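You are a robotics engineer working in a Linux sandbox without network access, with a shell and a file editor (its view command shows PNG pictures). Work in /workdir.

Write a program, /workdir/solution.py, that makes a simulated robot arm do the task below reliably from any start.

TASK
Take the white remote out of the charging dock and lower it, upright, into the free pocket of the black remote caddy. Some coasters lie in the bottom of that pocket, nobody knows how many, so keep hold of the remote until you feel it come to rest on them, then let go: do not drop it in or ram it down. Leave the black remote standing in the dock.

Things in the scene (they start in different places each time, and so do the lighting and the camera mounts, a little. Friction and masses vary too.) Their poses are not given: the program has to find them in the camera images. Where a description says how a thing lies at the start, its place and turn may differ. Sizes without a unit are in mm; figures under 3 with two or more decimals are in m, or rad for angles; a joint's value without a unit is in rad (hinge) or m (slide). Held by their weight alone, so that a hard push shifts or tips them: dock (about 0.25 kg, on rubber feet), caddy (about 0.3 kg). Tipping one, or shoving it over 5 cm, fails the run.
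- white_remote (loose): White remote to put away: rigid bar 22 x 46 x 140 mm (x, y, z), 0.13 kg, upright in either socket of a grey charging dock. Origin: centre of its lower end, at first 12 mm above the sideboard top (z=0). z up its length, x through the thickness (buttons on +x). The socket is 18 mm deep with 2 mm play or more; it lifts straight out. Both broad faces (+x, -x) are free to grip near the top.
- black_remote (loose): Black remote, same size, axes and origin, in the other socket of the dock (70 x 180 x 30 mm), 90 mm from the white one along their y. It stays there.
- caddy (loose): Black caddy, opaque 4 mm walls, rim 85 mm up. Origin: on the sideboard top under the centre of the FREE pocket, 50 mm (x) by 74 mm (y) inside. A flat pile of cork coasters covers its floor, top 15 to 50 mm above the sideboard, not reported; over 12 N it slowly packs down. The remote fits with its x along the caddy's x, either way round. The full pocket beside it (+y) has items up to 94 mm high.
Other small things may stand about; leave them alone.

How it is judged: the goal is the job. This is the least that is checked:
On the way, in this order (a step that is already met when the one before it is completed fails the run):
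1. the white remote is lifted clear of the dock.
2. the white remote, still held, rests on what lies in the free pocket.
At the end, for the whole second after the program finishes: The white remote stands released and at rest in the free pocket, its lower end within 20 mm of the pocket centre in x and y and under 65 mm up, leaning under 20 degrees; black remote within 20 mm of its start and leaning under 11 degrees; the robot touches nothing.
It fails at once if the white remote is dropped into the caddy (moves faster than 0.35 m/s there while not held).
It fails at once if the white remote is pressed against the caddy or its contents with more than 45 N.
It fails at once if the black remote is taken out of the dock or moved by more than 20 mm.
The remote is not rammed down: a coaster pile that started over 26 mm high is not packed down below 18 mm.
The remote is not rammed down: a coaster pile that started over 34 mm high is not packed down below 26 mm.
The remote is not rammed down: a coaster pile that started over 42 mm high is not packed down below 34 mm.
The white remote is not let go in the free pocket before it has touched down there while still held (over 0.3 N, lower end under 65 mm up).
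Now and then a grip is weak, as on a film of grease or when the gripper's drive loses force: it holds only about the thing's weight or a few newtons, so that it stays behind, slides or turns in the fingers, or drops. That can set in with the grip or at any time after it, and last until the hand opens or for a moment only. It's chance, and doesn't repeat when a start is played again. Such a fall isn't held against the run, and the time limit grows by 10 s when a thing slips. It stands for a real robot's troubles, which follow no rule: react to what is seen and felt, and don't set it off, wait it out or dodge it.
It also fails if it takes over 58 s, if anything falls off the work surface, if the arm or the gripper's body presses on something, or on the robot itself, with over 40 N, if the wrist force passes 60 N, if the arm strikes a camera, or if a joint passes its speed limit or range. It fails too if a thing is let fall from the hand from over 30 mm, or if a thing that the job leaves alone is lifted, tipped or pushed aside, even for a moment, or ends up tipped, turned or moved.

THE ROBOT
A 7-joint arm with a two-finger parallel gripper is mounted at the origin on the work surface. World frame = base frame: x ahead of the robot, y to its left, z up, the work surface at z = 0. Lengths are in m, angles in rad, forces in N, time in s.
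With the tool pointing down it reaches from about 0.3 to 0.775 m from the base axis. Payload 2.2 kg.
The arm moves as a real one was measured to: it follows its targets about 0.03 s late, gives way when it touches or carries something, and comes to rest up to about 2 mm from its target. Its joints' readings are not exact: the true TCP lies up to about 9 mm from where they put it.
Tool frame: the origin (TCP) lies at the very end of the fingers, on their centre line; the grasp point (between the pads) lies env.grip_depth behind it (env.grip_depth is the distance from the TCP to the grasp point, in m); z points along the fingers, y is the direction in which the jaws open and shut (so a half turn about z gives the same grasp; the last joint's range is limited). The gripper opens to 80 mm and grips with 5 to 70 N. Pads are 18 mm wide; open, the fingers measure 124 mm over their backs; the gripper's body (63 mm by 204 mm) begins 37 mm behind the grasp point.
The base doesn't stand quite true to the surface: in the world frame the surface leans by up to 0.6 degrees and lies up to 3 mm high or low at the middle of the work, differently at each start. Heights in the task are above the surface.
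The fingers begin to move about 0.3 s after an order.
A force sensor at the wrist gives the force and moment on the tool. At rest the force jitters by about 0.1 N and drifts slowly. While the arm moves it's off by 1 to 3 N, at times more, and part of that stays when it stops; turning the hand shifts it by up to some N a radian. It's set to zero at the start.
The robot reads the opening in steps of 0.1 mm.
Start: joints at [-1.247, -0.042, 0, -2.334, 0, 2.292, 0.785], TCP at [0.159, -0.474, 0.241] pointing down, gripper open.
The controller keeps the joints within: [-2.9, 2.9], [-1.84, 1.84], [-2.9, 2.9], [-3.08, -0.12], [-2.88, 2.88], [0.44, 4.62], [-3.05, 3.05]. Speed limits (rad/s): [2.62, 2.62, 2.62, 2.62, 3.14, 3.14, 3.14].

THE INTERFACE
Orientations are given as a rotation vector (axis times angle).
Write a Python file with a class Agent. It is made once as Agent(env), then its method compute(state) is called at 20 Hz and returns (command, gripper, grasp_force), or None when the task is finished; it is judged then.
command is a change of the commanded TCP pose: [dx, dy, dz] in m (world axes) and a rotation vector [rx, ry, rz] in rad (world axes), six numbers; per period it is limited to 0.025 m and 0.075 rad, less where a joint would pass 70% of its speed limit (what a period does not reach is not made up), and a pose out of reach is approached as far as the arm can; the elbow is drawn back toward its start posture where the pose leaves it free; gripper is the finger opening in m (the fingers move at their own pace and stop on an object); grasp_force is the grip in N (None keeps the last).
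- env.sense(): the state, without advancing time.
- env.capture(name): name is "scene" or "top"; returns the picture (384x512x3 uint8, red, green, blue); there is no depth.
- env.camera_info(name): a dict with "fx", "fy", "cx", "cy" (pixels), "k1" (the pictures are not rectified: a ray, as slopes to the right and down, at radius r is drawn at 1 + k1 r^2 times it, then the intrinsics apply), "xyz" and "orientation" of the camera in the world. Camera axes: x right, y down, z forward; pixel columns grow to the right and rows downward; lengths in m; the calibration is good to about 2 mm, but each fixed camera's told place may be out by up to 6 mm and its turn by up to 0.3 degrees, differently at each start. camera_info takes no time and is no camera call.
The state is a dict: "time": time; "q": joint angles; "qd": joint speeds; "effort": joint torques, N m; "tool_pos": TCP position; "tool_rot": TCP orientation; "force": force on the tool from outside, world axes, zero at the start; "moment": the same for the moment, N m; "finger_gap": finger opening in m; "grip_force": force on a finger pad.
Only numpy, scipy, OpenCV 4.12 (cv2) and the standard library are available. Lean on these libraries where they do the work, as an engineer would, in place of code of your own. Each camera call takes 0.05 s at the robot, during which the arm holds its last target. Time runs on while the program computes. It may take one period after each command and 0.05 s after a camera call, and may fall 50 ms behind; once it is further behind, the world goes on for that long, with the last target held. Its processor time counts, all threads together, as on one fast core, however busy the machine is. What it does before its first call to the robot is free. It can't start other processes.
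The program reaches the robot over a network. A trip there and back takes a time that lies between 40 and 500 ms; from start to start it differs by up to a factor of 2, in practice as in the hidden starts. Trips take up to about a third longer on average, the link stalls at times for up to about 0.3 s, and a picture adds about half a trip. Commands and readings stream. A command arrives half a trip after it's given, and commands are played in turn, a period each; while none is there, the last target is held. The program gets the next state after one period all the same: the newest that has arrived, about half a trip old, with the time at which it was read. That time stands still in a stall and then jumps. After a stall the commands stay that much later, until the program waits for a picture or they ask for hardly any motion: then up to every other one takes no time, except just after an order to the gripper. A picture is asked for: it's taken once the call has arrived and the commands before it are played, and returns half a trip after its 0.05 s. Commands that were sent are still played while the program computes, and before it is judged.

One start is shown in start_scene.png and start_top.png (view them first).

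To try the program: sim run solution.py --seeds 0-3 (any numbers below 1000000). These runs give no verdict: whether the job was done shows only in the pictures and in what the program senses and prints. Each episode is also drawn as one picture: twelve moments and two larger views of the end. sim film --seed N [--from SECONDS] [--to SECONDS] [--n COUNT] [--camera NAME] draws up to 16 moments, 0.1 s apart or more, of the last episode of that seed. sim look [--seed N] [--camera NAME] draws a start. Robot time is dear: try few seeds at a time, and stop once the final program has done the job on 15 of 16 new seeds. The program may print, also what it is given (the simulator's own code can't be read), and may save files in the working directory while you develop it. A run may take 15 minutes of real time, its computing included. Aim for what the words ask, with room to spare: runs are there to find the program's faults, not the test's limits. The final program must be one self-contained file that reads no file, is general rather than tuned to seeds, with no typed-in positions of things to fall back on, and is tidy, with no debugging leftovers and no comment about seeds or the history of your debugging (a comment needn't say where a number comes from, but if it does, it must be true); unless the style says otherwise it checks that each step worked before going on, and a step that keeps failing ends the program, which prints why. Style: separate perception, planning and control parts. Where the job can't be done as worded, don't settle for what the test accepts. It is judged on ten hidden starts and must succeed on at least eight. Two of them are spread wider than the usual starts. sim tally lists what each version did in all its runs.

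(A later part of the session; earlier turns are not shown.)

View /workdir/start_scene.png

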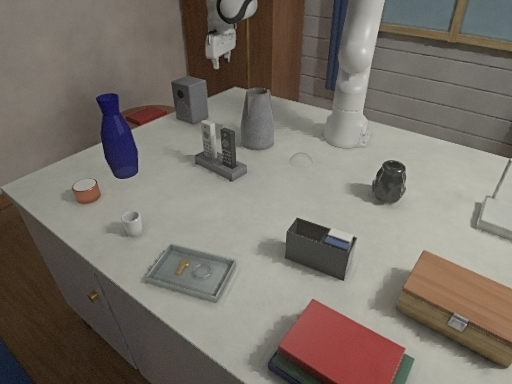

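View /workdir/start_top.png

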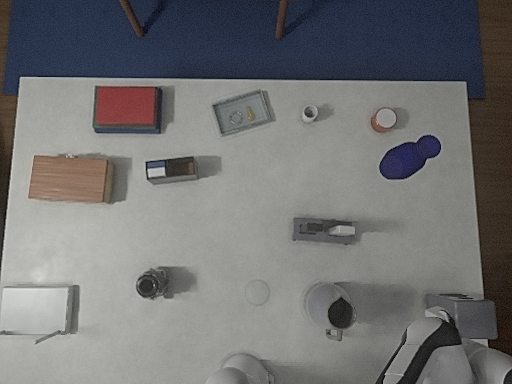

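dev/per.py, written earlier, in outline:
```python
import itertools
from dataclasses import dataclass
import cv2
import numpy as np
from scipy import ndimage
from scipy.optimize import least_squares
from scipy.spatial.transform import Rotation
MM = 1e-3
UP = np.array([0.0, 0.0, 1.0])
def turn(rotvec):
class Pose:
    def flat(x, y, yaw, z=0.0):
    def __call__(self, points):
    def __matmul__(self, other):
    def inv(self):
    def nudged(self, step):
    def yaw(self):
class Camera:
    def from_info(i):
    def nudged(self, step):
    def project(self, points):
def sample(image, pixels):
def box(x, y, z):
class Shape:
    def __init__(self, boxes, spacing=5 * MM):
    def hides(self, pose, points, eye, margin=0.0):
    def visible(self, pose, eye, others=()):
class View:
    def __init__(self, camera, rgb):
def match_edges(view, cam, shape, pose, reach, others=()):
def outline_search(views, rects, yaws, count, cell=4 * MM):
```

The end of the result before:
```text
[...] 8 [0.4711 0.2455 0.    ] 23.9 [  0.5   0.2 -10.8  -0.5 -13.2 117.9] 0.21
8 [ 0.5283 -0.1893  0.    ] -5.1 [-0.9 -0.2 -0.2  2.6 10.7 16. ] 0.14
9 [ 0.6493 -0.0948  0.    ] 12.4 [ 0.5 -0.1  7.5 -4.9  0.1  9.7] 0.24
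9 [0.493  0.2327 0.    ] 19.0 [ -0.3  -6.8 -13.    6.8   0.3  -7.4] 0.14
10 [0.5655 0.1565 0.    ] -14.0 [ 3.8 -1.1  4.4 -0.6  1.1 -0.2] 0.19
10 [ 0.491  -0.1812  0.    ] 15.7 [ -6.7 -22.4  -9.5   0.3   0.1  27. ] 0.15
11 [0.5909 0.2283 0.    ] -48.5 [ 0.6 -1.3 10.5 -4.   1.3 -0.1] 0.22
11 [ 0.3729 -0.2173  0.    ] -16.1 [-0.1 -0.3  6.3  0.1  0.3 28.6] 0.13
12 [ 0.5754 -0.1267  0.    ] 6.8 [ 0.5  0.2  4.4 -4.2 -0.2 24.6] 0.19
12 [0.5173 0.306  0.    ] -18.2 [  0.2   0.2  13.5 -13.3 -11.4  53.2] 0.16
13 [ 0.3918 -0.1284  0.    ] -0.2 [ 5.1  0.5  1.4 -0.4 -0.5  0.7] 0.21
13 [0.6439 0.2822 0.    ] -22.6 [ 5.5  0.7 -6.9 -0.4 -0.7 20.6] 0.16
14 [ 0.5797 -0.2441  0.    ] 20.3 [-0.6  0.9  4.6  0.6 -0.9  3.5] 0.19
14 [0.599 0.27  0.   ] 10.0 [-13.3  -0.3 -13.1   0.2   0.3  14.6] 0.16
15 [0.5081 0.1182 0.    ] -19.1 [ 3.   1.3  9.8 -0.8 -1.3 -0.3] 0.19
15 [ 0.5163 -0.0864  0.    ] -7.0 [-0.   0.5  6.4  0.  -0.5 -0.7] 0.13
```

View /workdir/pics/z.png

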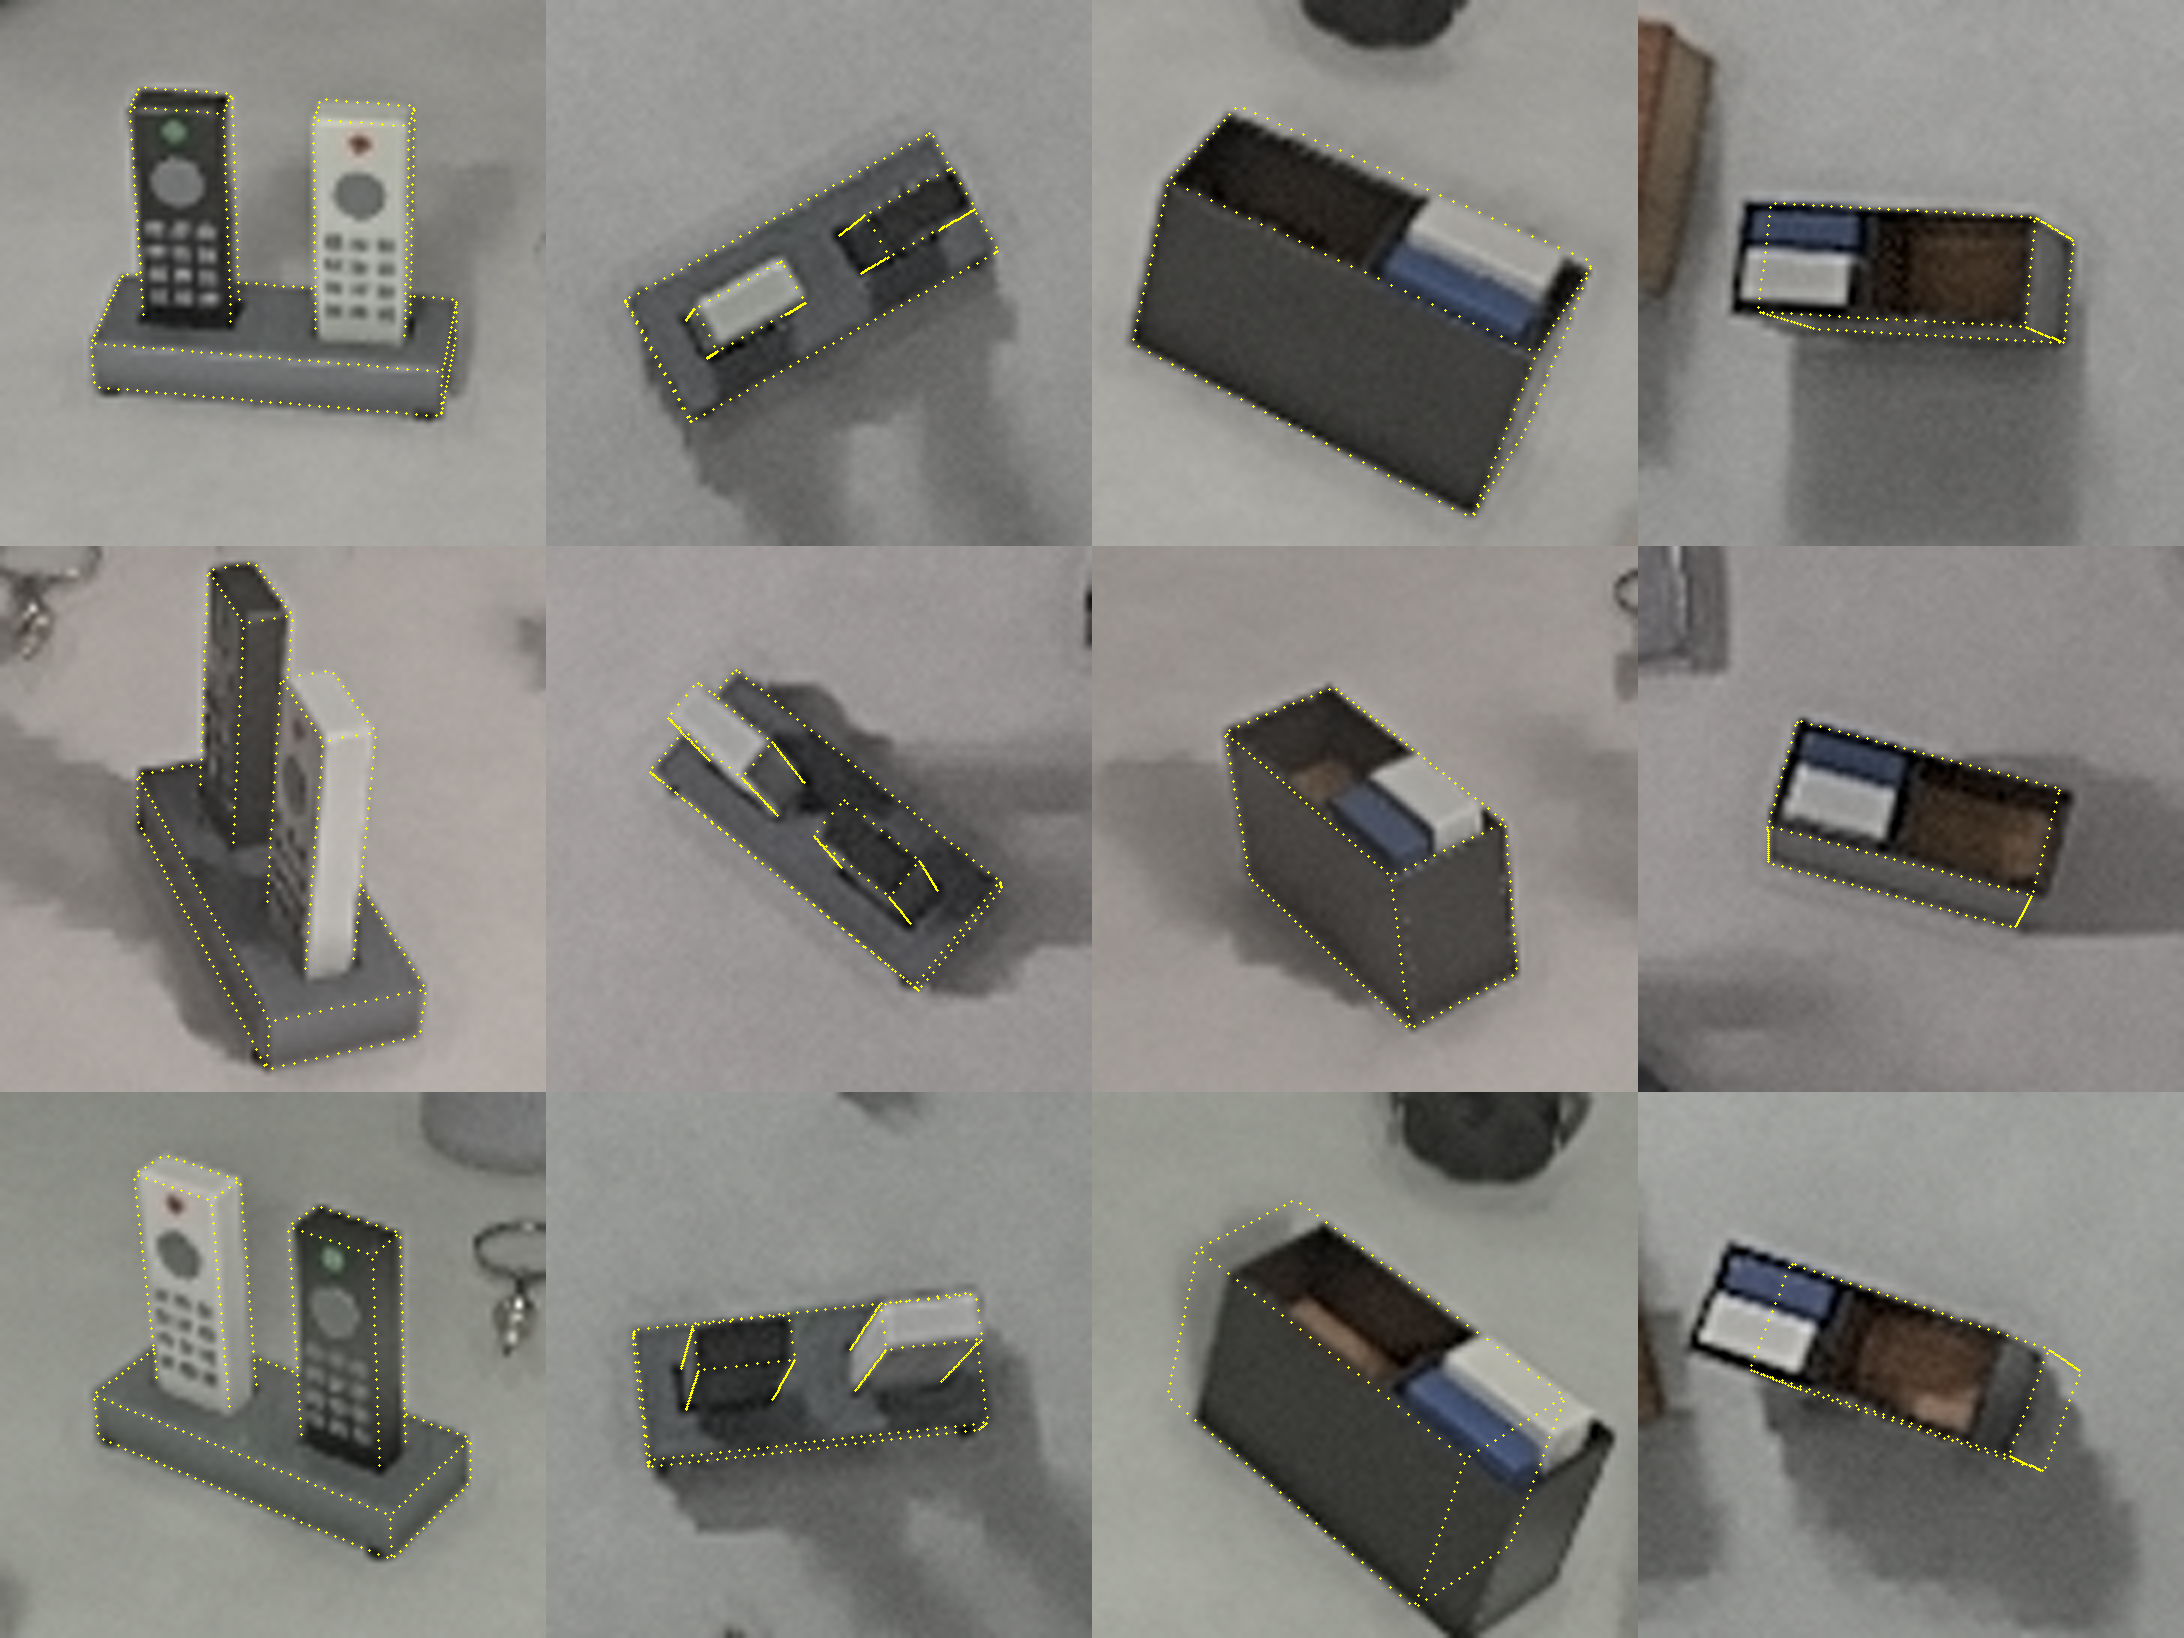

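```bash
cd /workdir; cat > dev/t3.py <<'E'
import sys,pickle,time; sys.path.insert(0,'dev')
from per import *
P={6:(0.5222,-0.0899,-6.6),15:(0.5163,-0.0864,-7),3:(0.5814,0.1109,-14.5),5:(.5754,.1994,-20.5)}
rows=[]
for s,(x,y,a) in P.items():
    d=pickle.load(open(f'data/d{s}.pkl','rb'))
    p=Pose.flat(x,y,np.radians(a)); row=[]
    X,Y=np.meshgrid(np.arange(-45,45,.2),np.arange(-90,90,.2),indexing='ij')
    for n in('scene','top'):
        c=Camera.from_info(d['info'][n])
        im=cv2.remap(np.mean(d['img'][n],0).astype(np.uint8),c.project(p(np.stack([X,Y,X*0+85],-1)*MM)).astype(np.float32),None,cv2.INTER_CUBIC)[...,::-1].copy()
        im=cv2.convertScaleAbs(im,alpha=1.4)
        for k in range(-80,81,10):
            for j in range(-40,41,10): cv2.circle(im,((k+90)*5,(j+45)*5),3 if k==0 or j==0 else 1,(0,255,255),-1)
        row.append(im)
    rows.append(np.hstack(row))
cv2.imwrite('pics/z.png',np.vstack(rows))
E
python3 dev/t3.py
```

View /workdir/pics/z.png

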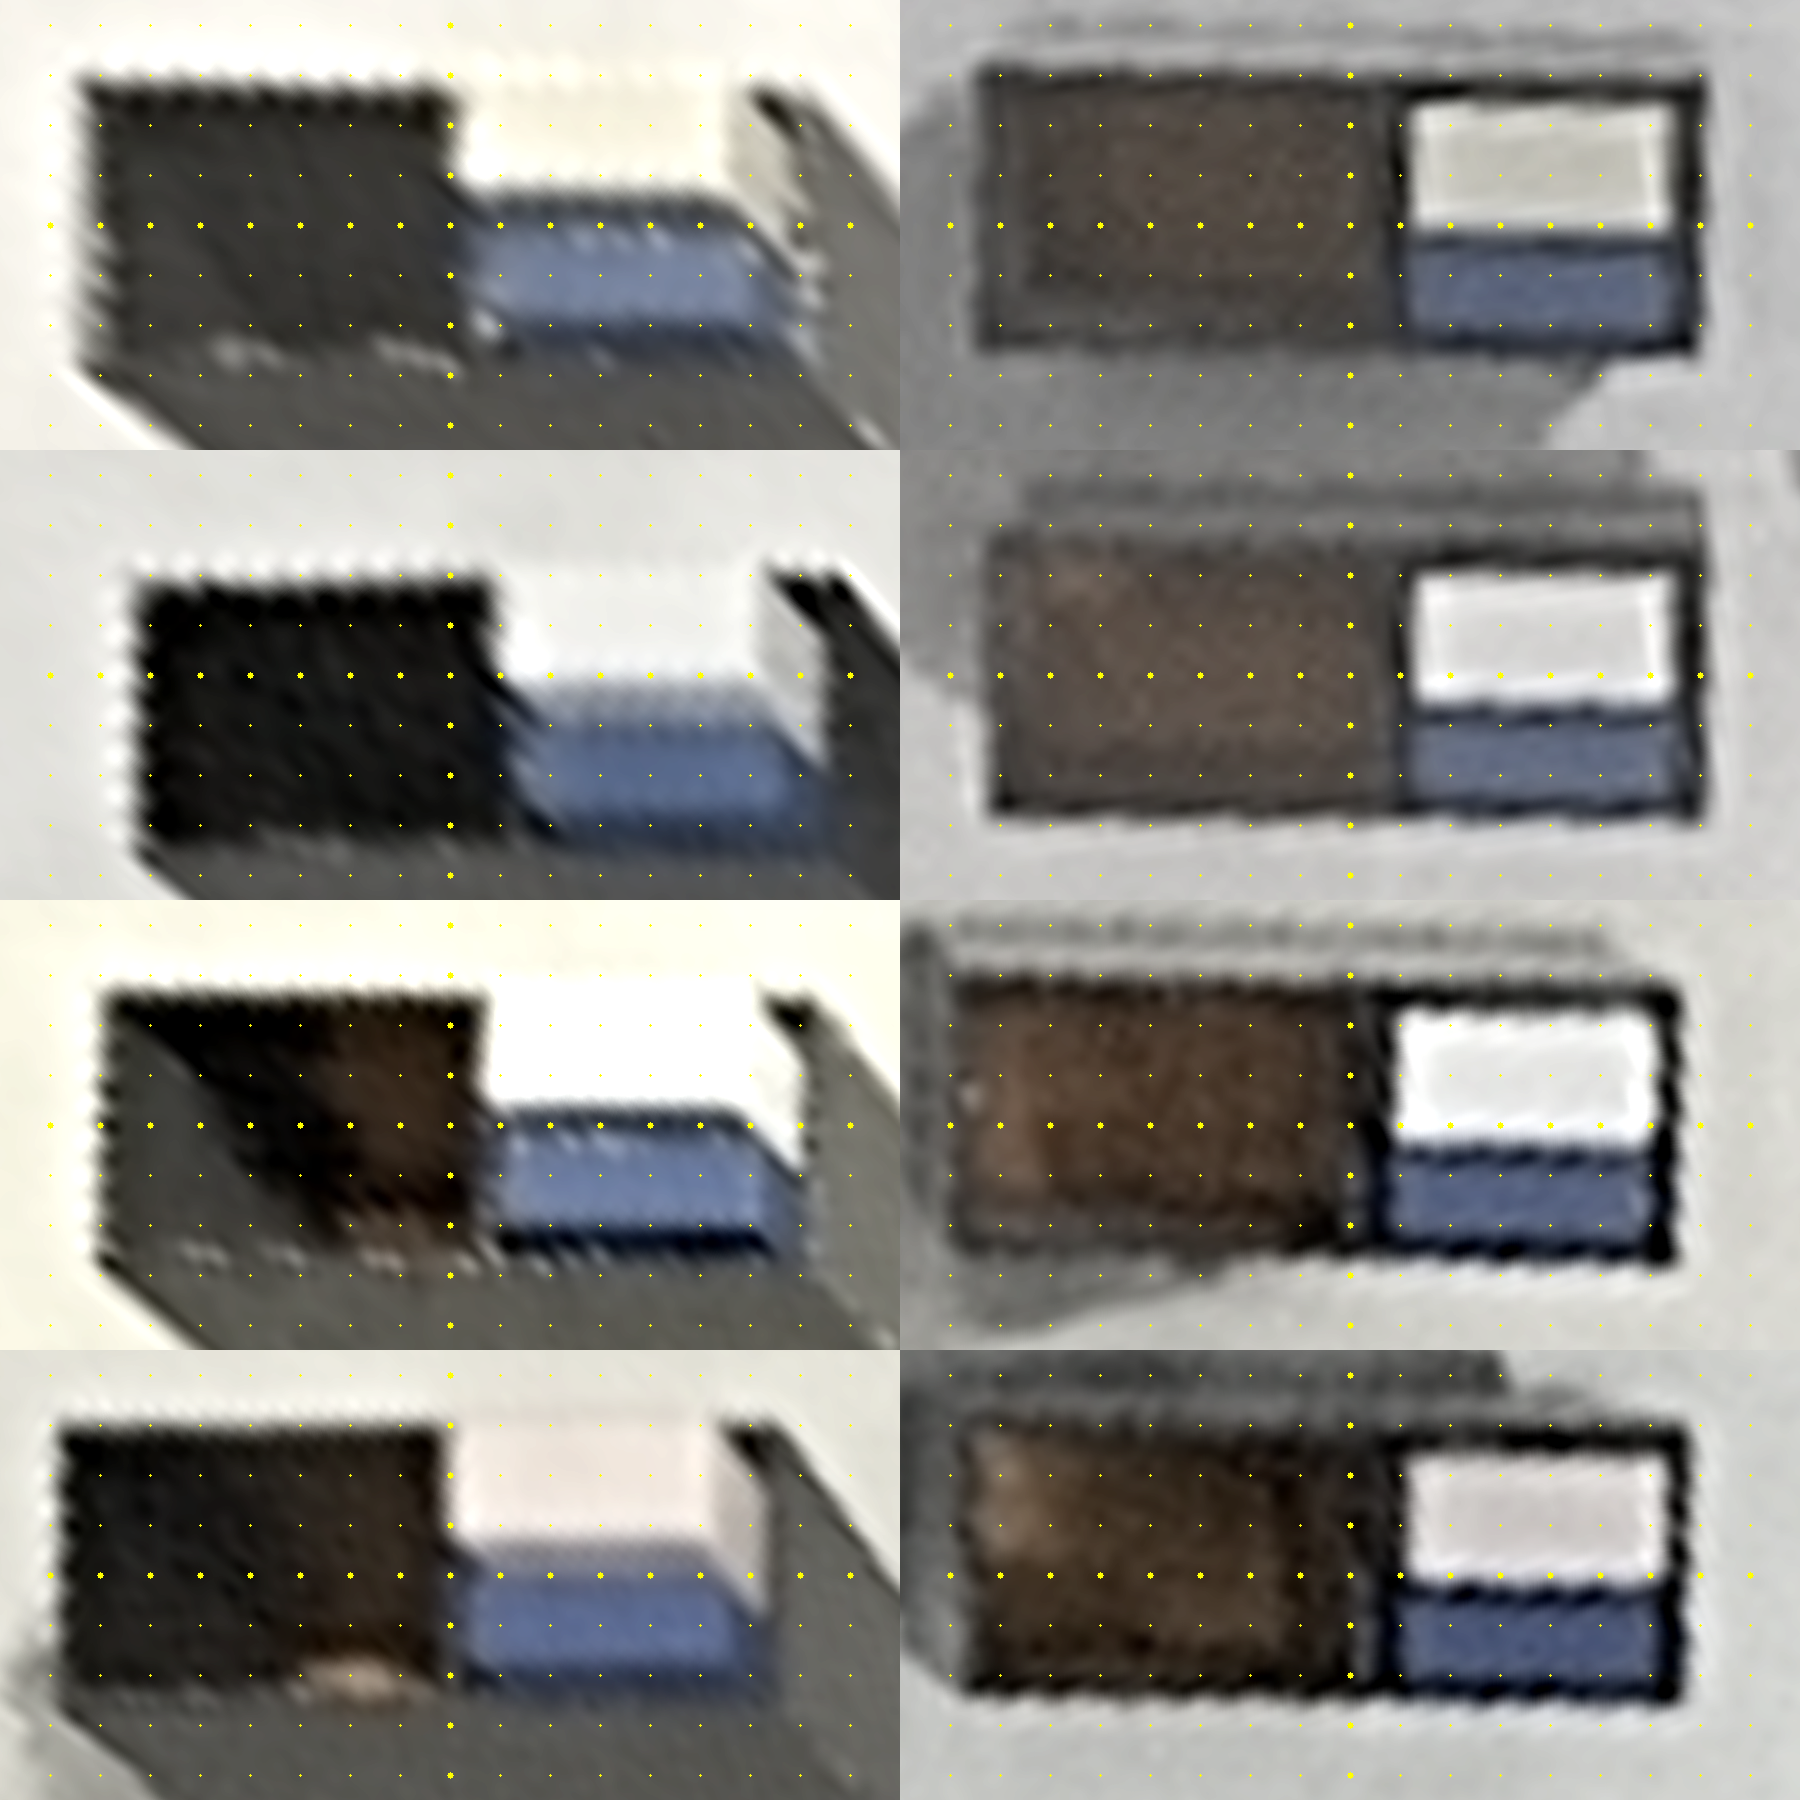

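```bash
cd /workdir; cat > dev/p1_geom.py <<'E'
import itertools
from collections import deque
from dataclasses import dataclass, replace

import cv2
import numpy as np
from scipy import ndimage
from scipy.optimize import least_squares
from scipy.spatial.transform import Rotation

cv2.setNumThreads(1)

MM = 1e-3
DEG = np.pi / 180
X, Y, Z = np.eye(3)


class Failure(Exception):
    """A step that cannot be completed; the message says why."""


# ======================================================================================
# Geometry and models
# ======================================================================================

def turn(rotvec):
    return cv2.Rodrigues(np.array(rotvec, float))[0]


def rotvec_of(matrix):
    return Rotation.from_matrix(matrix).as_rotvec()


def unit(vector):
    return vector / np.linalg.norm(vector)


@dataclass(frozen=True)
class Pose:
    """A rigid transform; calling it maps points from its own frame to the parent frame."""
    p: np.ndarray
    R: np.ndarray

    @staticmethod
    def level(x=0.0, y=0.0, z=0.0, yaw=0.0):
        return Pose(np.array([x, y, z], float), turn(yaw * Z))

    def __call__(self, points):
        return points @ self.R.T + self.p

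    def __matmul__(self, other):
        return Pose(self(other.p), self.R @ other.R)

    def inverse(self):
        return Pose(-self.R.T @ self.p, self.R.T)

    def shifted(self, shift):
        return Pose(self.p + shift, self.R)

    def nudged(self, step):
        """Shifted by step[:3] and turned about its own origin by step[3:], in parent axes."""
        return Pose(self.p + step[:3], turn(step[3:]) @ self.R)

    @property
    def yaw(self):
        return np.arctan2(self.R[1, 0], self.R[0, 0])

    @property
    def lean(self):
        return np.arccos(np.clip(self.R[2, 2], -1, 1))


class Solid:
    """A rigid thing made of boxes, each with a tone (0 black, 1 white), and points on its edges."""

    def __init__(self, *parts):
        """Each part is (x range, y range, z range, tone), the ranges in mm."""
        self.boxes = np.array([np.transpose(part[:3]) for part in parts]) * MM
        self.tones = np.array([part[3] for part in parts])
        rows = []
        corners = itertools.product(self.boxes, range(3), (0, 1), (0, 1))
        for edge, (box, axis, i, j) in enumerate(corners):
            u, v = (axis + 1) % 3, (axis + 2) % 3
            count = int(np.clip((box[1, axis] - box[0, axis]) / (5 * MM), 1, 14))
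            for along in np.linspace(*box[:, axis], 2 * count + 1)[1::2]:
                rows.append((np.roll([along, box[i, u], box[j, v]], axis), np.eye(3)[axis], edge))
        self.points, self.tangents, self.edges = map(np.array, zip(*rows))


TABLE_TONE = 0.75
BLACK, BLUE, GREY, WHITE = 0.2, 0.45, 0.45, 0.9

REMOTE_SIZE = np.array([22, 46, 140]) * MM
SOCKET_Y, SOCKET_FLOOR = 45 * MM, 12 * MM
RIM_HEIGHT = 85 * MM

REMOTE = Solid(((-11, 11), (-23, 23), (0, 140), WHITE))
# The dock's frame has the white remote on its +y side.
DOCK = Solid(((-35, 35), (-90, 90), (3, 30), GREY),
             ((-11, 11), (-68, -22), (12, 152), BLACK))
LOADED_DOCK = Solid(((-35, 35), (-90, 90), (3, 30), GREY),
                    ((-11, 11), (-68, -22), (12, 152), BLACK),
                    ((-11, 11), (22, 68), (12, 152), WHITE))
CADDY = Solid(((-29, 29), (-41, 105), (0, 85), BLACK),
              ((-23, 1), (45, 97), (80, 94), WHITE),
              ((3, 22), (45, 97), (80, 88), BLUE))
E
cat > dev/p2_see.py <<'E'


# ======================================================================================
# Perception
# ======================================================================================

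@dataclass(frozen=True)
class Camera:
    pose: Pose
    focal: np.ndarray
    centre: np.ndarray
    k1: float

    @staticmethod
    def from_info(info):
        return Camera(Pose(np.array(info["xyz"]), turn(info["orientation"])),
                      np.array([info["fx"], info["fy"]]), np.array([info["cx"], info["cy"]]),
                      info["k1"])

    def project(self, points):
        local = (points - self.pose.p) @ self.pose.R
        slope = local[..., :2] / local[..., 2:]
        stretch = 1 + self.k1 * np.sum(slope ** 2, -1, keepdims=True)
        return slope * stretch * self.focal + self.centre

    def rays(self, pixels):
        """World directions through the pixels, scaled to unit depth."""
        drawn = (pixels - self.centre) / self.focal
        slope = cv2.undistortPoints(drawn[:, None], np.eye(3), np.array([self.k1, 0, 0, 0]))[:, 0]
        return np.column_stack([slope, np.ones(len(slope))]) @ self.pose.R.T


class View:
    """A picture and the camera that took it."""

    def __init__(self, camera, rgb):
        self.camera = camera
        self.rgb = cv2.GaussianBlur(rgb.astype(np.float32), (0, 0), 0.6)
        self.grey = self.rgb.mean(2)


def sample(image, pixels):
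    """Bilinear lookup at a 2-D array of pixel positions."""
    return cv2.remap(image, pixels.astype(np.float32), None, cv2.INTER_LINEAR,
                     borderMode=cv2.BORDER_REPLICATE)


def cast(bodies, eye, rays):
    """Depth and tone of the first (solid, pose) body that each ray meets."""
    depth, tone = np.full(len(rays), np.inf), np.full(len(rays), TABLE_TONE)
    for solid, pose in bodies:
        origin, reciprocal = pose.inverse()(eye), 1 / (pose.R.T @ rays.T + 1e-12)
        for box, box_tone in zip(solid.boxes, solid.tones):
            low, high = (box - origin)[:, :, None] * reciprocal
            enter, leave = np.minimum(low, high).max(0), np.maximum(low, high).min(0)
            first = (enter < leave) & (enter < depth)
            depth[first], tone[first] = enter[first], box_tone
    return depth, tone


@dataclass
class EdgeMatch:
    """Points on a solid's visible edges, and where a picture shows those edges."""
    points: np.ndarray
    pixels: np.ndarray
    normals: np.ndarray
    weights: np.ndarray
    visibility: np.ndarray

    def errors(self, camera, pose):
        return np.sum((camera.project(pose(self.points)) - self.pixels) * self.normals, 1)


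def match_edges(grey, camera, body, everything, reach):
    """Look up to `reach` pixels across each visible model edge for a step of the expected sign."""
    solid, pose = body
    eye, points = camera.pose.p, pose(solid.points)
    seen = np.flatnonzero(cast(everything, eye, points - eye)[0] > 0.999)
    if len(seen) == 0:
        return EdgeMatch(np.zeros((0, 3)), np.zeros((0, 2)), np.zeros((0, 2)), *np.zeros((2, 0)))
    pixels = camera.project(points[seen])
    tangents = camera.project(points[seen] + MM * solid.tangents[seen] @ pose.R.T) - pixels
    lengths = np.linalg.norm(tangents, axis=1) + 1e-9
    normals = tangents[:, ::-1] * [1, -1] / lengths[:, None]
    ahead, behind = (cast(everything, eye, camera.rays(pixels + side * normals))[1]
                     for side in (0.7, -0.7))
    sign = np.sign(ahead - behind) * (np.abs(ahead - behind) > 0.2)

    offsets = np.arange(-reach - 0.75, reach + 0.8, 0.25)
    profiles = sample(grey, pixels[:, None] + offsets[:, None] * normals[:, None])
    neighbours = ((solid.edges[seen, None] == solid.edges[seen])
                  & (np.abs(seen[:, None] - seen) <= 1))
    profiles = neighbours / neighbours.sum(1, keepdims=True) @ profiles
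    steps = (profiles[:, 4:] - profiles[:, :-4]) / (profiles.mean(1, keepdims=True) + 25)
    steps = np.where(sign[:, None] == 0, np.abs(steps), np.maximum(steps * sign[:, None], 0))
    before, step, after = steps[:, :-2], steps[:, 1:-1], steps[:, 2:]
    offsets = offsets[3:-3]
    strength = step / (step + 0.05) * ((step >= before) & (step > after) & (step > 0.015))
    best = np.arange(len(seen)), np.argmax(strength * np.exp(-(offsets / reach) ** 2), 1)
    vertex = (before - after)[best] / ((before - 2 * step + after)[best] - 1e-9) / 2
    found = offsets[best[1]] + 0.25 * np.clip(vertex, -1, 1)
    visibility = np.minimum(1, lengths / 0.25) * np.where(ahead == behind, 0.4, 1)
    return EdgeMatch(solid.points[seen], pixels + found[:, None] * normals, normals,
                     strength[best] * visibility, visibility)


def fit_edges(views, build, spread, reaches, occluders=()):
    """Fit build(x) -> (cameras, bodies) to the pictures' edges, x being 0 +- spread beforehand.

    Returns the cameras, the bodies and the share of their edges that the pictures support.
    """
    spread = np.array(spread)

    def errors(x):
        cameras, bodies = build(x * spread)
        pairs = zip(matches, itertools.product(cameras, bodies))
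        return np.concatenate([match.errors(camera, pose) for match, (camera, (_, pose)) in pairs])

    def residuals(x):
        return np.concatenate([weights * np.arcsinh(errors(x) / soft) * soft, x])

    x = np.zeros(len(spread))
    for reach in reaches:
        cameras, bodies = build(x * spread)
        matches = [match_edges(view.grey, camera, body, [*bodies, *occluders], reach)
                   for view, camera in zip(views, cameras) for body in bodies]
        weights, soft = 2 * np.concatenate([match.weights for match in matches]), reach / 4
        x = least_squares(residuals, x, max_nfev=4).x
    expected = 2 * sum(match.visibility.sum() for match in matches)
    return *build(x * spread), weights @ np.exp(-errors(x) ** 2) / max(expected, 1e-9)


def likeness(view, bodies):
    """Correlation of the picture with the bodies' tones, over the bodies and a border."""
    camera = view.camera
    outline = np.vstack([camera.project(pose(solid.points)) for solid, pose in bodies])
    low, high = outline.min(0) - 4, outline.max(0) + 4
    grid = np.stack(np.meshgrid(*(np.arange(a, b, 1.5) for a, b in zip(low, high))), -1)
    depth, tone = cast(bodies, camera.pose.p, camera.rays(grid.reshape(-1, 2)))
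    near = ndimage.binary_dilation(np.isfinite(depth).reshape(grid.shape[:2]), iterations=2)
    return np.corrcoef(tone[near.ravel()], sample(view.grey, grid)[near])[0, 1]


def propose_poses(views, solid, count):
    """The best level poses within the arm's reach, judged by the outlines of the boxes' tops."""
    cell, pad = 4 * MM, 30
    xs, ys = np.arange(-0.04, 0.96, cell), np.arange(-0.8, 0.8, cell)
    ground = np.stack(np.meshgrid(xs, ys, [0.0], indexing="ij"), -1)[:, :, 0]
    slopes = []
    for box, tone in zip(solid.boxes, solid.tones):
        total = 0
        for view in views:
            plane = sample(np.log(view.grey + 25), view.camera.project(ground + box[1, 2] * Z))
            slope = np.array(np.gradient(cv2.GaussianBlur(plane, (0, 0), 0.9)))
            total = total + slope / (np.hypot(*slope) + 0.06)
        slopes.append(total if tone < TABLE_TONE else -total)

    yaws = np.arange(-180, 180, 6) * DEG
    rows, columns = len(xs) - 2 * pad, len(ys) - 2 * pad
    scores = np.zeros((len(yaws), rows, columns), np.float32)
    for score, yaw in zip(scores, yaws):
        axes = turn(yaw * Z)[:2, :2].astype(np.float32)
        for (box, slope), axis in itertools.product(zip(solid.boxes, slopes), (0, 1)):
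            across = axes[0, axis] * slope[0] + axes[1, axis] * slope[1]
            samples = 2 + int((box[1, 1 - axis] - box[0, 1 - axis]) / (25 * MM))
            for along in np.linspace(*box[:, 1 - axis], 2 * samples + 1)[1::2]:
                for side, accumulate in ((0, np.subtract), (1, np.add)):
                    point = axes[:, axis] * box[side, axis] + axes[:, 1 - axis] * along
                    i, j = pad + np.round(point / cell).astype(int)
                    accumulate(score, across[i:i + rows, j:j + columns], out=score)
    places = ground[pad:-pad, pad:-pad]
    radius = np.linalg.norm(places, axis=-1)
    best = scores.max(0) * (radius > 0.25) * (radius < 0.85)
    peaks = np.argwhere(best == ndimage.maximum_filter(best, 5))
    peaks = peaks[np.argsort(-best[tuple(peaks.T)])[:count]]
    return [Pose.level(*places[i, j], yaws[scores[:, i, j].argmax()]) for i, j in peaks]


def find_standing(views, solid):
    """Pose of a solid that stands on the surface, and how well it explains the pictures."""
    def refine(guess):
        def build(x):
            cameras = [replace(view.camera, pose=view.camera.pose.shifted(shift))
                       for view, shift in zip(views, x[3:].reshape(-1, 3))]
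            return cameras, [(solid, guess @ Pose.level(x[0], x[1], 0, x[2]))]

        _, bodies, support = fit_edges(views, build, [0.01, 0.01, 0.1] + [3 * MM] * 6, (5, 3, 2))
        return bodies[0][1], support * np.mean([likeness(view, bodies) for view in views])

    return max(map(refine, propose_poses(views, solid, 4)), key=lambda found: found[1])


@dataclass
class Scene:
    """Where things stand, in a frame on which both cameras agree."""
    cameras: list
    surface: Pose
    dock: Pose
    caddy: Pose
    remote: Pose

    @property
    def furniture(self):
        return [(DOCK, self.dock), (CADDY, self.caddy)]


def survey(views):
    """Find the dock, the white remote and the caddy, and reconcile the cameras on them."""
    dock, dock_quality = find_standing(views, LOADED_DOCK)
    caddy, caddy_quality = find_standing(views, CADDY)
    print(f"Q {dock_quality:.2f} {caddy_quality:.2f}")
    if min(dock_quality, caddy_quality) < 0.15:
        raise Failure(f"no clear view of the dock ({dock_quality:.2f}) "
                      f"or the caddy ({caddy_quality:.2f})")
    middle = Pose.level(*(dock.p + caddy.p) / 2)

    def surface(x):
        return middle.nudged(np.array([0, 0, *x[:3], 0])) @ middle.inverse()

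    def build(x):
        cameras = [replace(view.camera, pose=view.camera.pose.nudged(step))
                   for view, step in zip(views, x[11:].reshape(-1, 6))]
        dock_now = surface(x) @ dock @ Pose.level(x[3], x[4], 0, x[5])
        caddy_now = surface(x) @ caddy @ Pose.level(x[6], x[7], 0, x[8])
        remote = dock_now @ Pose.level(x[9], SOCKET_Y + x[10], SOCKET_FLOOR)
        return cameras, [(DOCK, dock_now), (CADDY, caddy_now), (REMOTE, remote)]

    spread = ([2 * MM, 0.3 * DEG, 0.3 * DEG] + [0.01, 0.01, 0.1] * 2 + [0.5 * MM] * 2
              + ([3 * MM] * 3 + [0.15 * DEG] * 3) * 2)
    cameras, bodies, support = fit_edges(views, build, spread, (4, 2, 1.5))
    dock, caddy, remote = (pose for _, pose in bodies)
    return Scene(cameras, Pose(caddy.p, caddy.R), dock, caddy, remote)
E
cat > dev/viz.py <<'E'
import cv2,numpy as np
def overlay(S,rgb,cam,bodies,centre,r=45,z=5,occ=()):
    u=np.round(cam.project(centre))
    im=cv2.resize(cv2.getRectSubPix(np.ascontiguousarray(rgb[...,::-1]).astype(np.uint8),(2*r+1,2*r+1),tuple(u)),None,fx=z,fy=z,interpolation=cv2.INTER_CUBIC)
    for so,p in bodies:
        P=p(so.points); P=P[S.cast([*bodies,*occ],cam.pose.p,P-cam.pose.p)[0]>.999]
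        for q in (cam.project(P)-u+r+.5)*z-.5: cv2.circle(im,tuple(np.round(q).astype(int)),1,(0,255,255),-1)
    return im
E
cat > dev/t4.py <<'E'
import sys,pickle,time; sys.path.insert(0,'dev')
import per as S
from per import *
from viz import *
tiles=[]
for s in range(16):
    d=pickle.load(open(f'data/d{s}.pkl','rb'))
    V=[View(Camera.from_info(d['info'][n]),d['img'][n][0]) for n in('scene','top')]
    t=time.process_time()
    sc=survey(V)
    print(s,*[(p.p.round(4),round(p.yaw/DEG,1)) for p in(sc.remote,sc.caddy)],[((c.pose.p-v.camera.pose.p)*1e3).round(1) for c,v in zip(sc.cameras,V)],round(time.process_time()-t,2))
    B=sc.furniture+[(REMOTE,sc.remote)]
    tiles.append(np.hstack([overlay(S,d['img'][n][0],c,B,p(np.array([0,y,.07])),z=3) for p,y in((sc.dock,0),(sc.caddy,.03)) for n,c in zip(('scene','top'),sc.cameras)]))
cv2.imwrite('pics/z.png',np.hstack([np.vstack(tiles[:8]),np.vstack(tiles[8:])]))
E
cat dev/p1_geom.py dev/p2_see.py > dev/per.py; OMP_NUM_THREADS=1 python3 dev/t4.py
```

View /workdir/pics/z.png

```text
Q 0.25 0.44
0 (array([0.4942, 0.2301, 0.0136]), np.float64(154.1)) (array([ 0.5864, -0.2609, -0.0012]), np.float64(9.7)) [array([ 4.1,  1.7, -1.4]), array([-3.7, -1.6,  0.8])] 0.44
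Q 0.38 0.47
1 (array([ 0.4233, -0.0817,  0.0103]), np.float64(27.4)) (array([ 0.5242,  0.3108, -0.0033]), np.float64(-4.8)) [array([1.1, 2.6, 5. ]), array([-0.7, -2.5,  0.7])] 0.42
Q 0.35 0.43
2 (array([0.5627, 0.1838, 0.0117]), np.float64(-23.2)) (array([ 0.4679, -0.2724, -0.0026]), np.float64(-20.6)) [array([3.5, 0.4, 5. ]), array([-3.1, -0. , -1.5])] 0.43
Q 0.38 0.48
3 (array([ 0.5692, -0.269 ,  0.0107]), np.float64(-162.4)) (array([ 0.5674,  0.0763, -0.0016]), np.float64(-15.8)) [array([ 1.7, -0.3,  3.4]), array([-1.4,  0.4,  0. ])] 0.44
Q 0.40 0.58
4 (array([0.5666, 0.1578, 0.0118]), np.float64(-38.6)) (array([ 0.6448, -0.1213, -0.0008]), np.float64(-15.2)) [array([ 0.3,  0.1, -2.7]), array([-0.5, -0.3,  4. ])] 0.44
Q 0.43 0.53
5 (array([ 0.4288, -0.186 ,  0.0107]), np.float64(176.8)) (array([ 0.5573,  0.1665, -0.0009]), np.float64(-21.6)) [array([1.4, 0.9, 0.9]), array([-1.1, -1.2,  1.6])] 0.43
Q 0.25 0.53
6 (array([0.6221, 0.3217, 0.0099]), np.float64(-20.0)) (array([ 0.5151, -0.1238, -0.0012]), np.float64(-7.7)) [array([-0.5,  1.1,  0.6]), array([ 0.4, -1.3,  3. ])] 0.43
Q 0.47 0.54
7 (array([ 0.5127, -0.1446,  0.0108]), np.float64(154.9)) (array([ 5.422e-01,  2.419e-01, -3.000e-04]), np.float64(14.4)) [array([ 1.4, -0.7,  0.5]), array([-1.2,  0.5,  1.1])] 0.44
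Q 0.30 0.54
8 (array([0.4978, 0.207 , 0.0094]), np.float64(-154.9)) (array([ 0.5221, -0.2264, -0.0009]), np.float64(-6.3)) [array([ 0.1, -0.2,  1.9]), array([-0.2,  0.3,  2.2])] 0.43
Q 0.39 0.49
9 (array([ 0.6438, -0.0474,  0.0093]), np.float64(11.6)) (array([ 0.4908,  0.2053, -0.0021]), np.float64(18.4)) [array([4.4, 0.8, 2.7]), array([-4.1, -1. ,  2.7])] 0.44
Q 0.33 0.57
10 (array([0.5758, 0.2011, 0.0109]), np.float64(-13.9)) (array([ 0.4954, -0.2035, -0.0009]), np.float64(15.8)) [array([ 0.8, -1.1,  1.3]), array([-0.8,  1. ,  0.9])] 0.44
Q 0.33 0.55
11 (array([0.597 , 0.2847, 0.0077]), np.float64(-28.5)) (array([ 0.3649, -0.2421, -0.0006]), np.float64(-17.1)) [array([-1.3,  1.3,  3.2]), array([ 1.3, -1.3,  2. ])] 0.44
Q 0.45 0.54
12 (array([ 0.5782, -0.1703,  0.0118]), np.float64(-173.2)) (array([ 0.5187,  0.2987, -0.0042]), np.float64(-18.4)) [array([2.1, 0.9, 4.2]), array([-1.7, -0.9,  1.2])] 0.44
Q 0.48 0.47
13 (array([ 0.386 , -0.1748,  0.0114]), np.float64(179.9)) (array([ 0.6205,  0.2493, -0.0016]), np.float64(-23.1)) [array([5.1, 1.2, 3.5]), array([-4.5, -1. , -1. ])] 0.44
Q 0.41 0.53
14 (array([ 0.5936, -0.2861,  0.0117]), np.float64(-159.1)) (array([ 0.6005,  0.2352, -0.0021]), np.float64(9.8)) [array([1.2, 1.3, 3.6]), array([-0.9, -1.2, -0.7])] 0.42
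Q 0.36 0.54
15 (array([0.5215, 0.1603, 0.0098]), np.float64(-18.7)) (array([ 0.5104, -0.122 , -0.003 ]), np.float64(-7.9)) [array([2. , 1.4, 5.4]), array([-1.7, -1.2,  0.6])] 0.42
```

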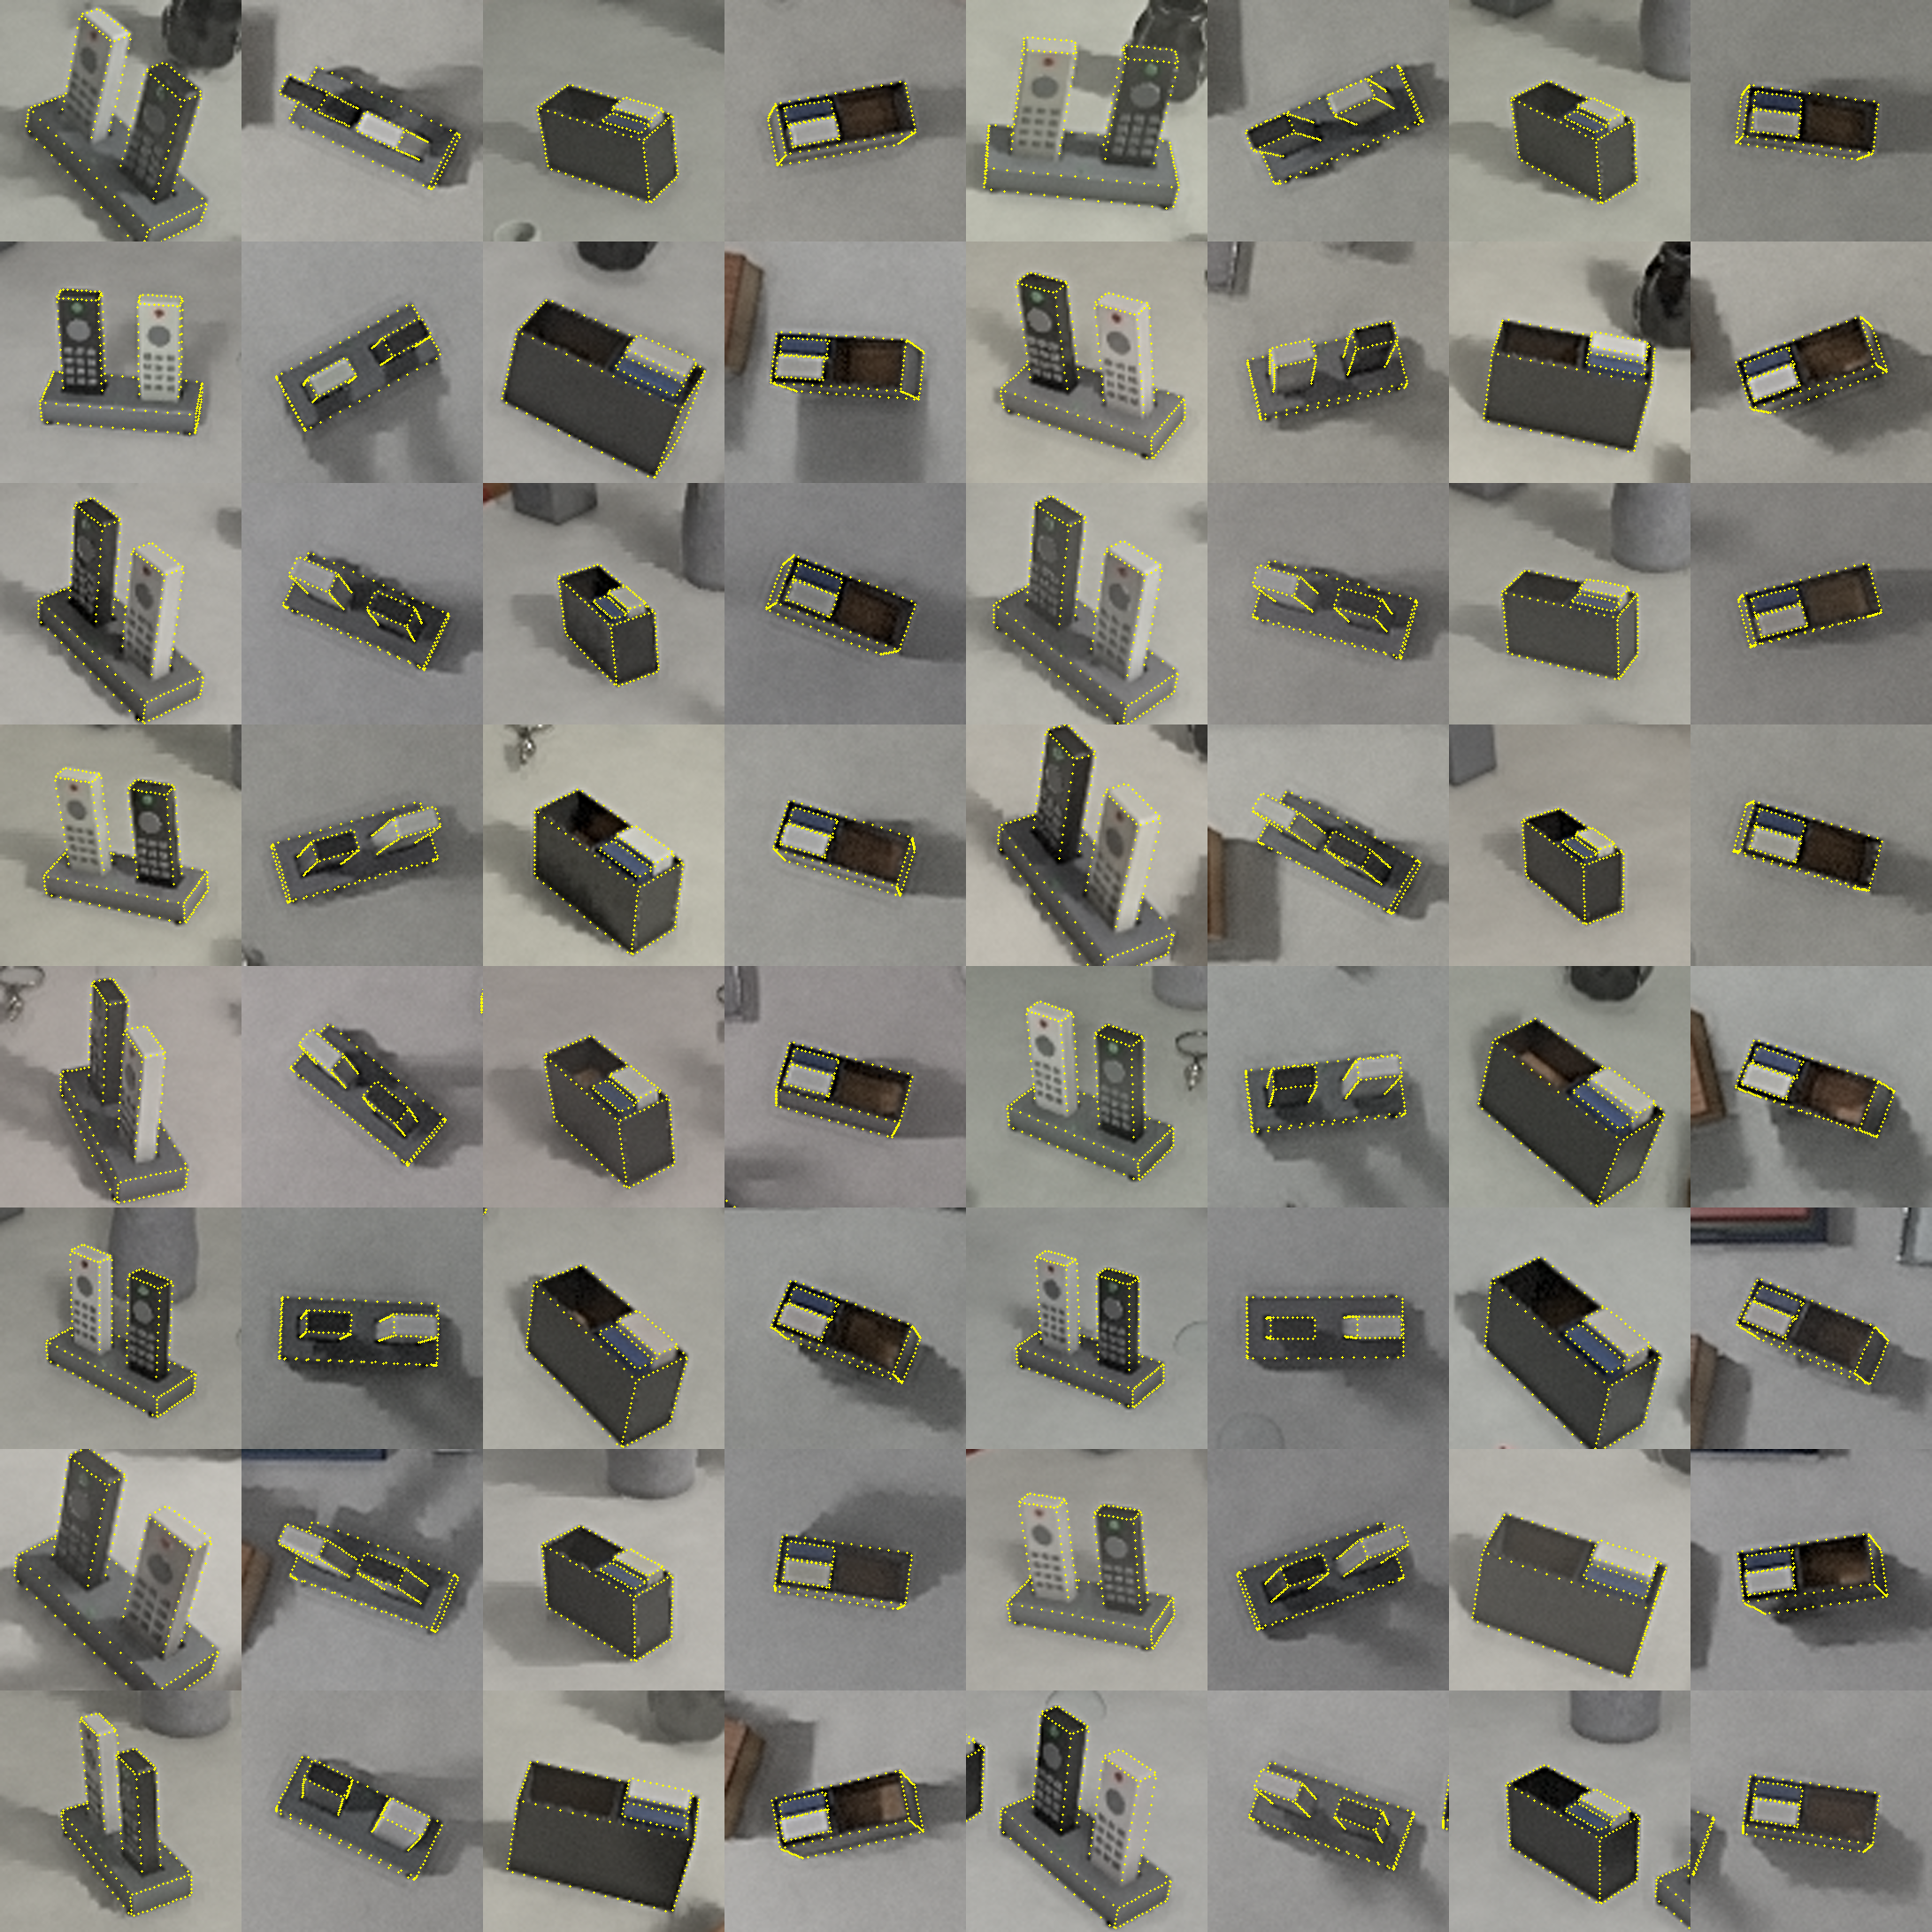

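```bash
cd /workdir; cat > dev/t5.py <<'E'
import sys,pickle,time,io,contextlib; sys.path.insert(0,'dev')
import per as S
from per import *
D=[pickle.load(open(f'data/d{s}.pkl','rb')) for s in range(16)]
for off in (0,-.5,.5):
  A=[]
  for d in D:
    V=[View(Camera.from_info(d['info'][n]),d['img'][n][0]) for n in('scene','top')]
    for v in V: v.camera=replace(v.camera,centre=v.camera.centre+off)
    with contextlib.redirect_stdout(io.StringIO()): sc=survey(V)
    A.append(np.r_[np.concatenate([((c.pose.p-v.camera.pose.p)*1e3) for c,v in zip(sc.cameras,V)]),sc.dock.p[2]*1e3,sc.caddy.p[2]*1e3])
  print(off,np.mean(A,0).round(1),np.std(A,0).round(1))
for s,d in enumerate(D):
    V=[View(Camera.from_info(d['info'][n]),d['img'][n][0]) for n in('scene','top')]
    out=[]
    for so in (LOADED_DOCK,CADDY):
        P=propose_poses(V,so,6); old=S.propose_poses
        for p in P:
            S.propose_poses=lambda *a:[p]
            q=find_standing(V,so); out.append('%.2f'%q[1])
        S.propose_poses=old; out.append('|')
    print(s,*out)
E
OMP_NUM_THREADS=1 python3 dev/t5.py
```

```text
0 [ 1.7  0.7  2.3 -1.5 -0.7  1.1 -1.3 -1.7] [1.7 0.9 2.3 1.6 0.9 1.4 1.3 1.1]
-0.5 [ 1.4 -0.1  2.8 -1.2  0.1  1.  -1.5 -1.9] [1.7 0.9 2.4 1.6 0.9 1.4 1.4 1. ]
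0.5 [ 1.9  1.4  2.  -1.7 -1.4  1.2 -1.5 -1.3] [1.7 0.9 2.1 1.5 0.9 1.4 1.3 1.3]
0 0.25 0.03 0.06 0.12 0.11 0.08 | 0.44 0.10 0.00 0.01 0.04 -0.03 |
1 0.38 0.08 0.12 -0.00 0.08 0.18 | 0.47 0.03 -0.03 -0.01 0.03 0.13 |
2 0.35 0.09 0.15 0.11 0.05 0.06 | 0.43 0.11 0.00 0.01 0.06 0.03 |
3 0.38 0.12 0.10 0.03 0.09 0.08 | 0.48 0.08 0.03 0.10 0.03 -0.00 |
4 0.40 0.14 0.06 0.07 0.06 0.13 | 0.58 0.14 0.15 0.04 0.13 0.08 |
5 0.43 0.01 0.12 0.06 0.13 0.04 | 0.53 0.10 0.11 0.04 0.01 0.09 |
6 0.25 0.07 0.05 0.11 0.02 0.04 | 0.53 0.13 -0.03 -0.01 -0.03 0.05 |
7 0.47 -0.03 0.14 0.11 0.11 0.05 | 0.54 0.15 0.13 0.01 0.09 0.00 |
8 0.30 0.11 0.11 0.11 0.09 0.09 | 0.54 0.30 0.17 -0.01 0.02 -0.00 |
9 0.39 0.11 0.10 0.10 0.03 -0.03 | 0.48 0.49 0.08 0.04 0.20 0.04 |
10 0.33 0.08 0.12 0.13 0.06 0.09 | 0.57 0.18 0.02 0.03 0.04 0.06 |
11 0.10 0.33 0.12 0.15 0.08 0.05 | 0.55 0.06 0.08 0.13 -0.01 0.03 |
12 0.45 0.14 0.01 0.10 0.06 0.11 | 0.54 0.01 -0.02 0.04 -0.00 -0.05 |
13 0.48 0.08 0.09 0.04 0.06 0.09 | 0.47 0.07 0.06 0.16 -0.03 0.15 |
14 0.41 0.11 0.15 0.15 0.05 0.04 | 0.53 0.06 0.12 0.13 0.03 0.02 |
15 0.36 0.12 0.13 0.11 0.09 0.06 | 0.54 0.03 0.00 0.05 0.04 0.00 |
```

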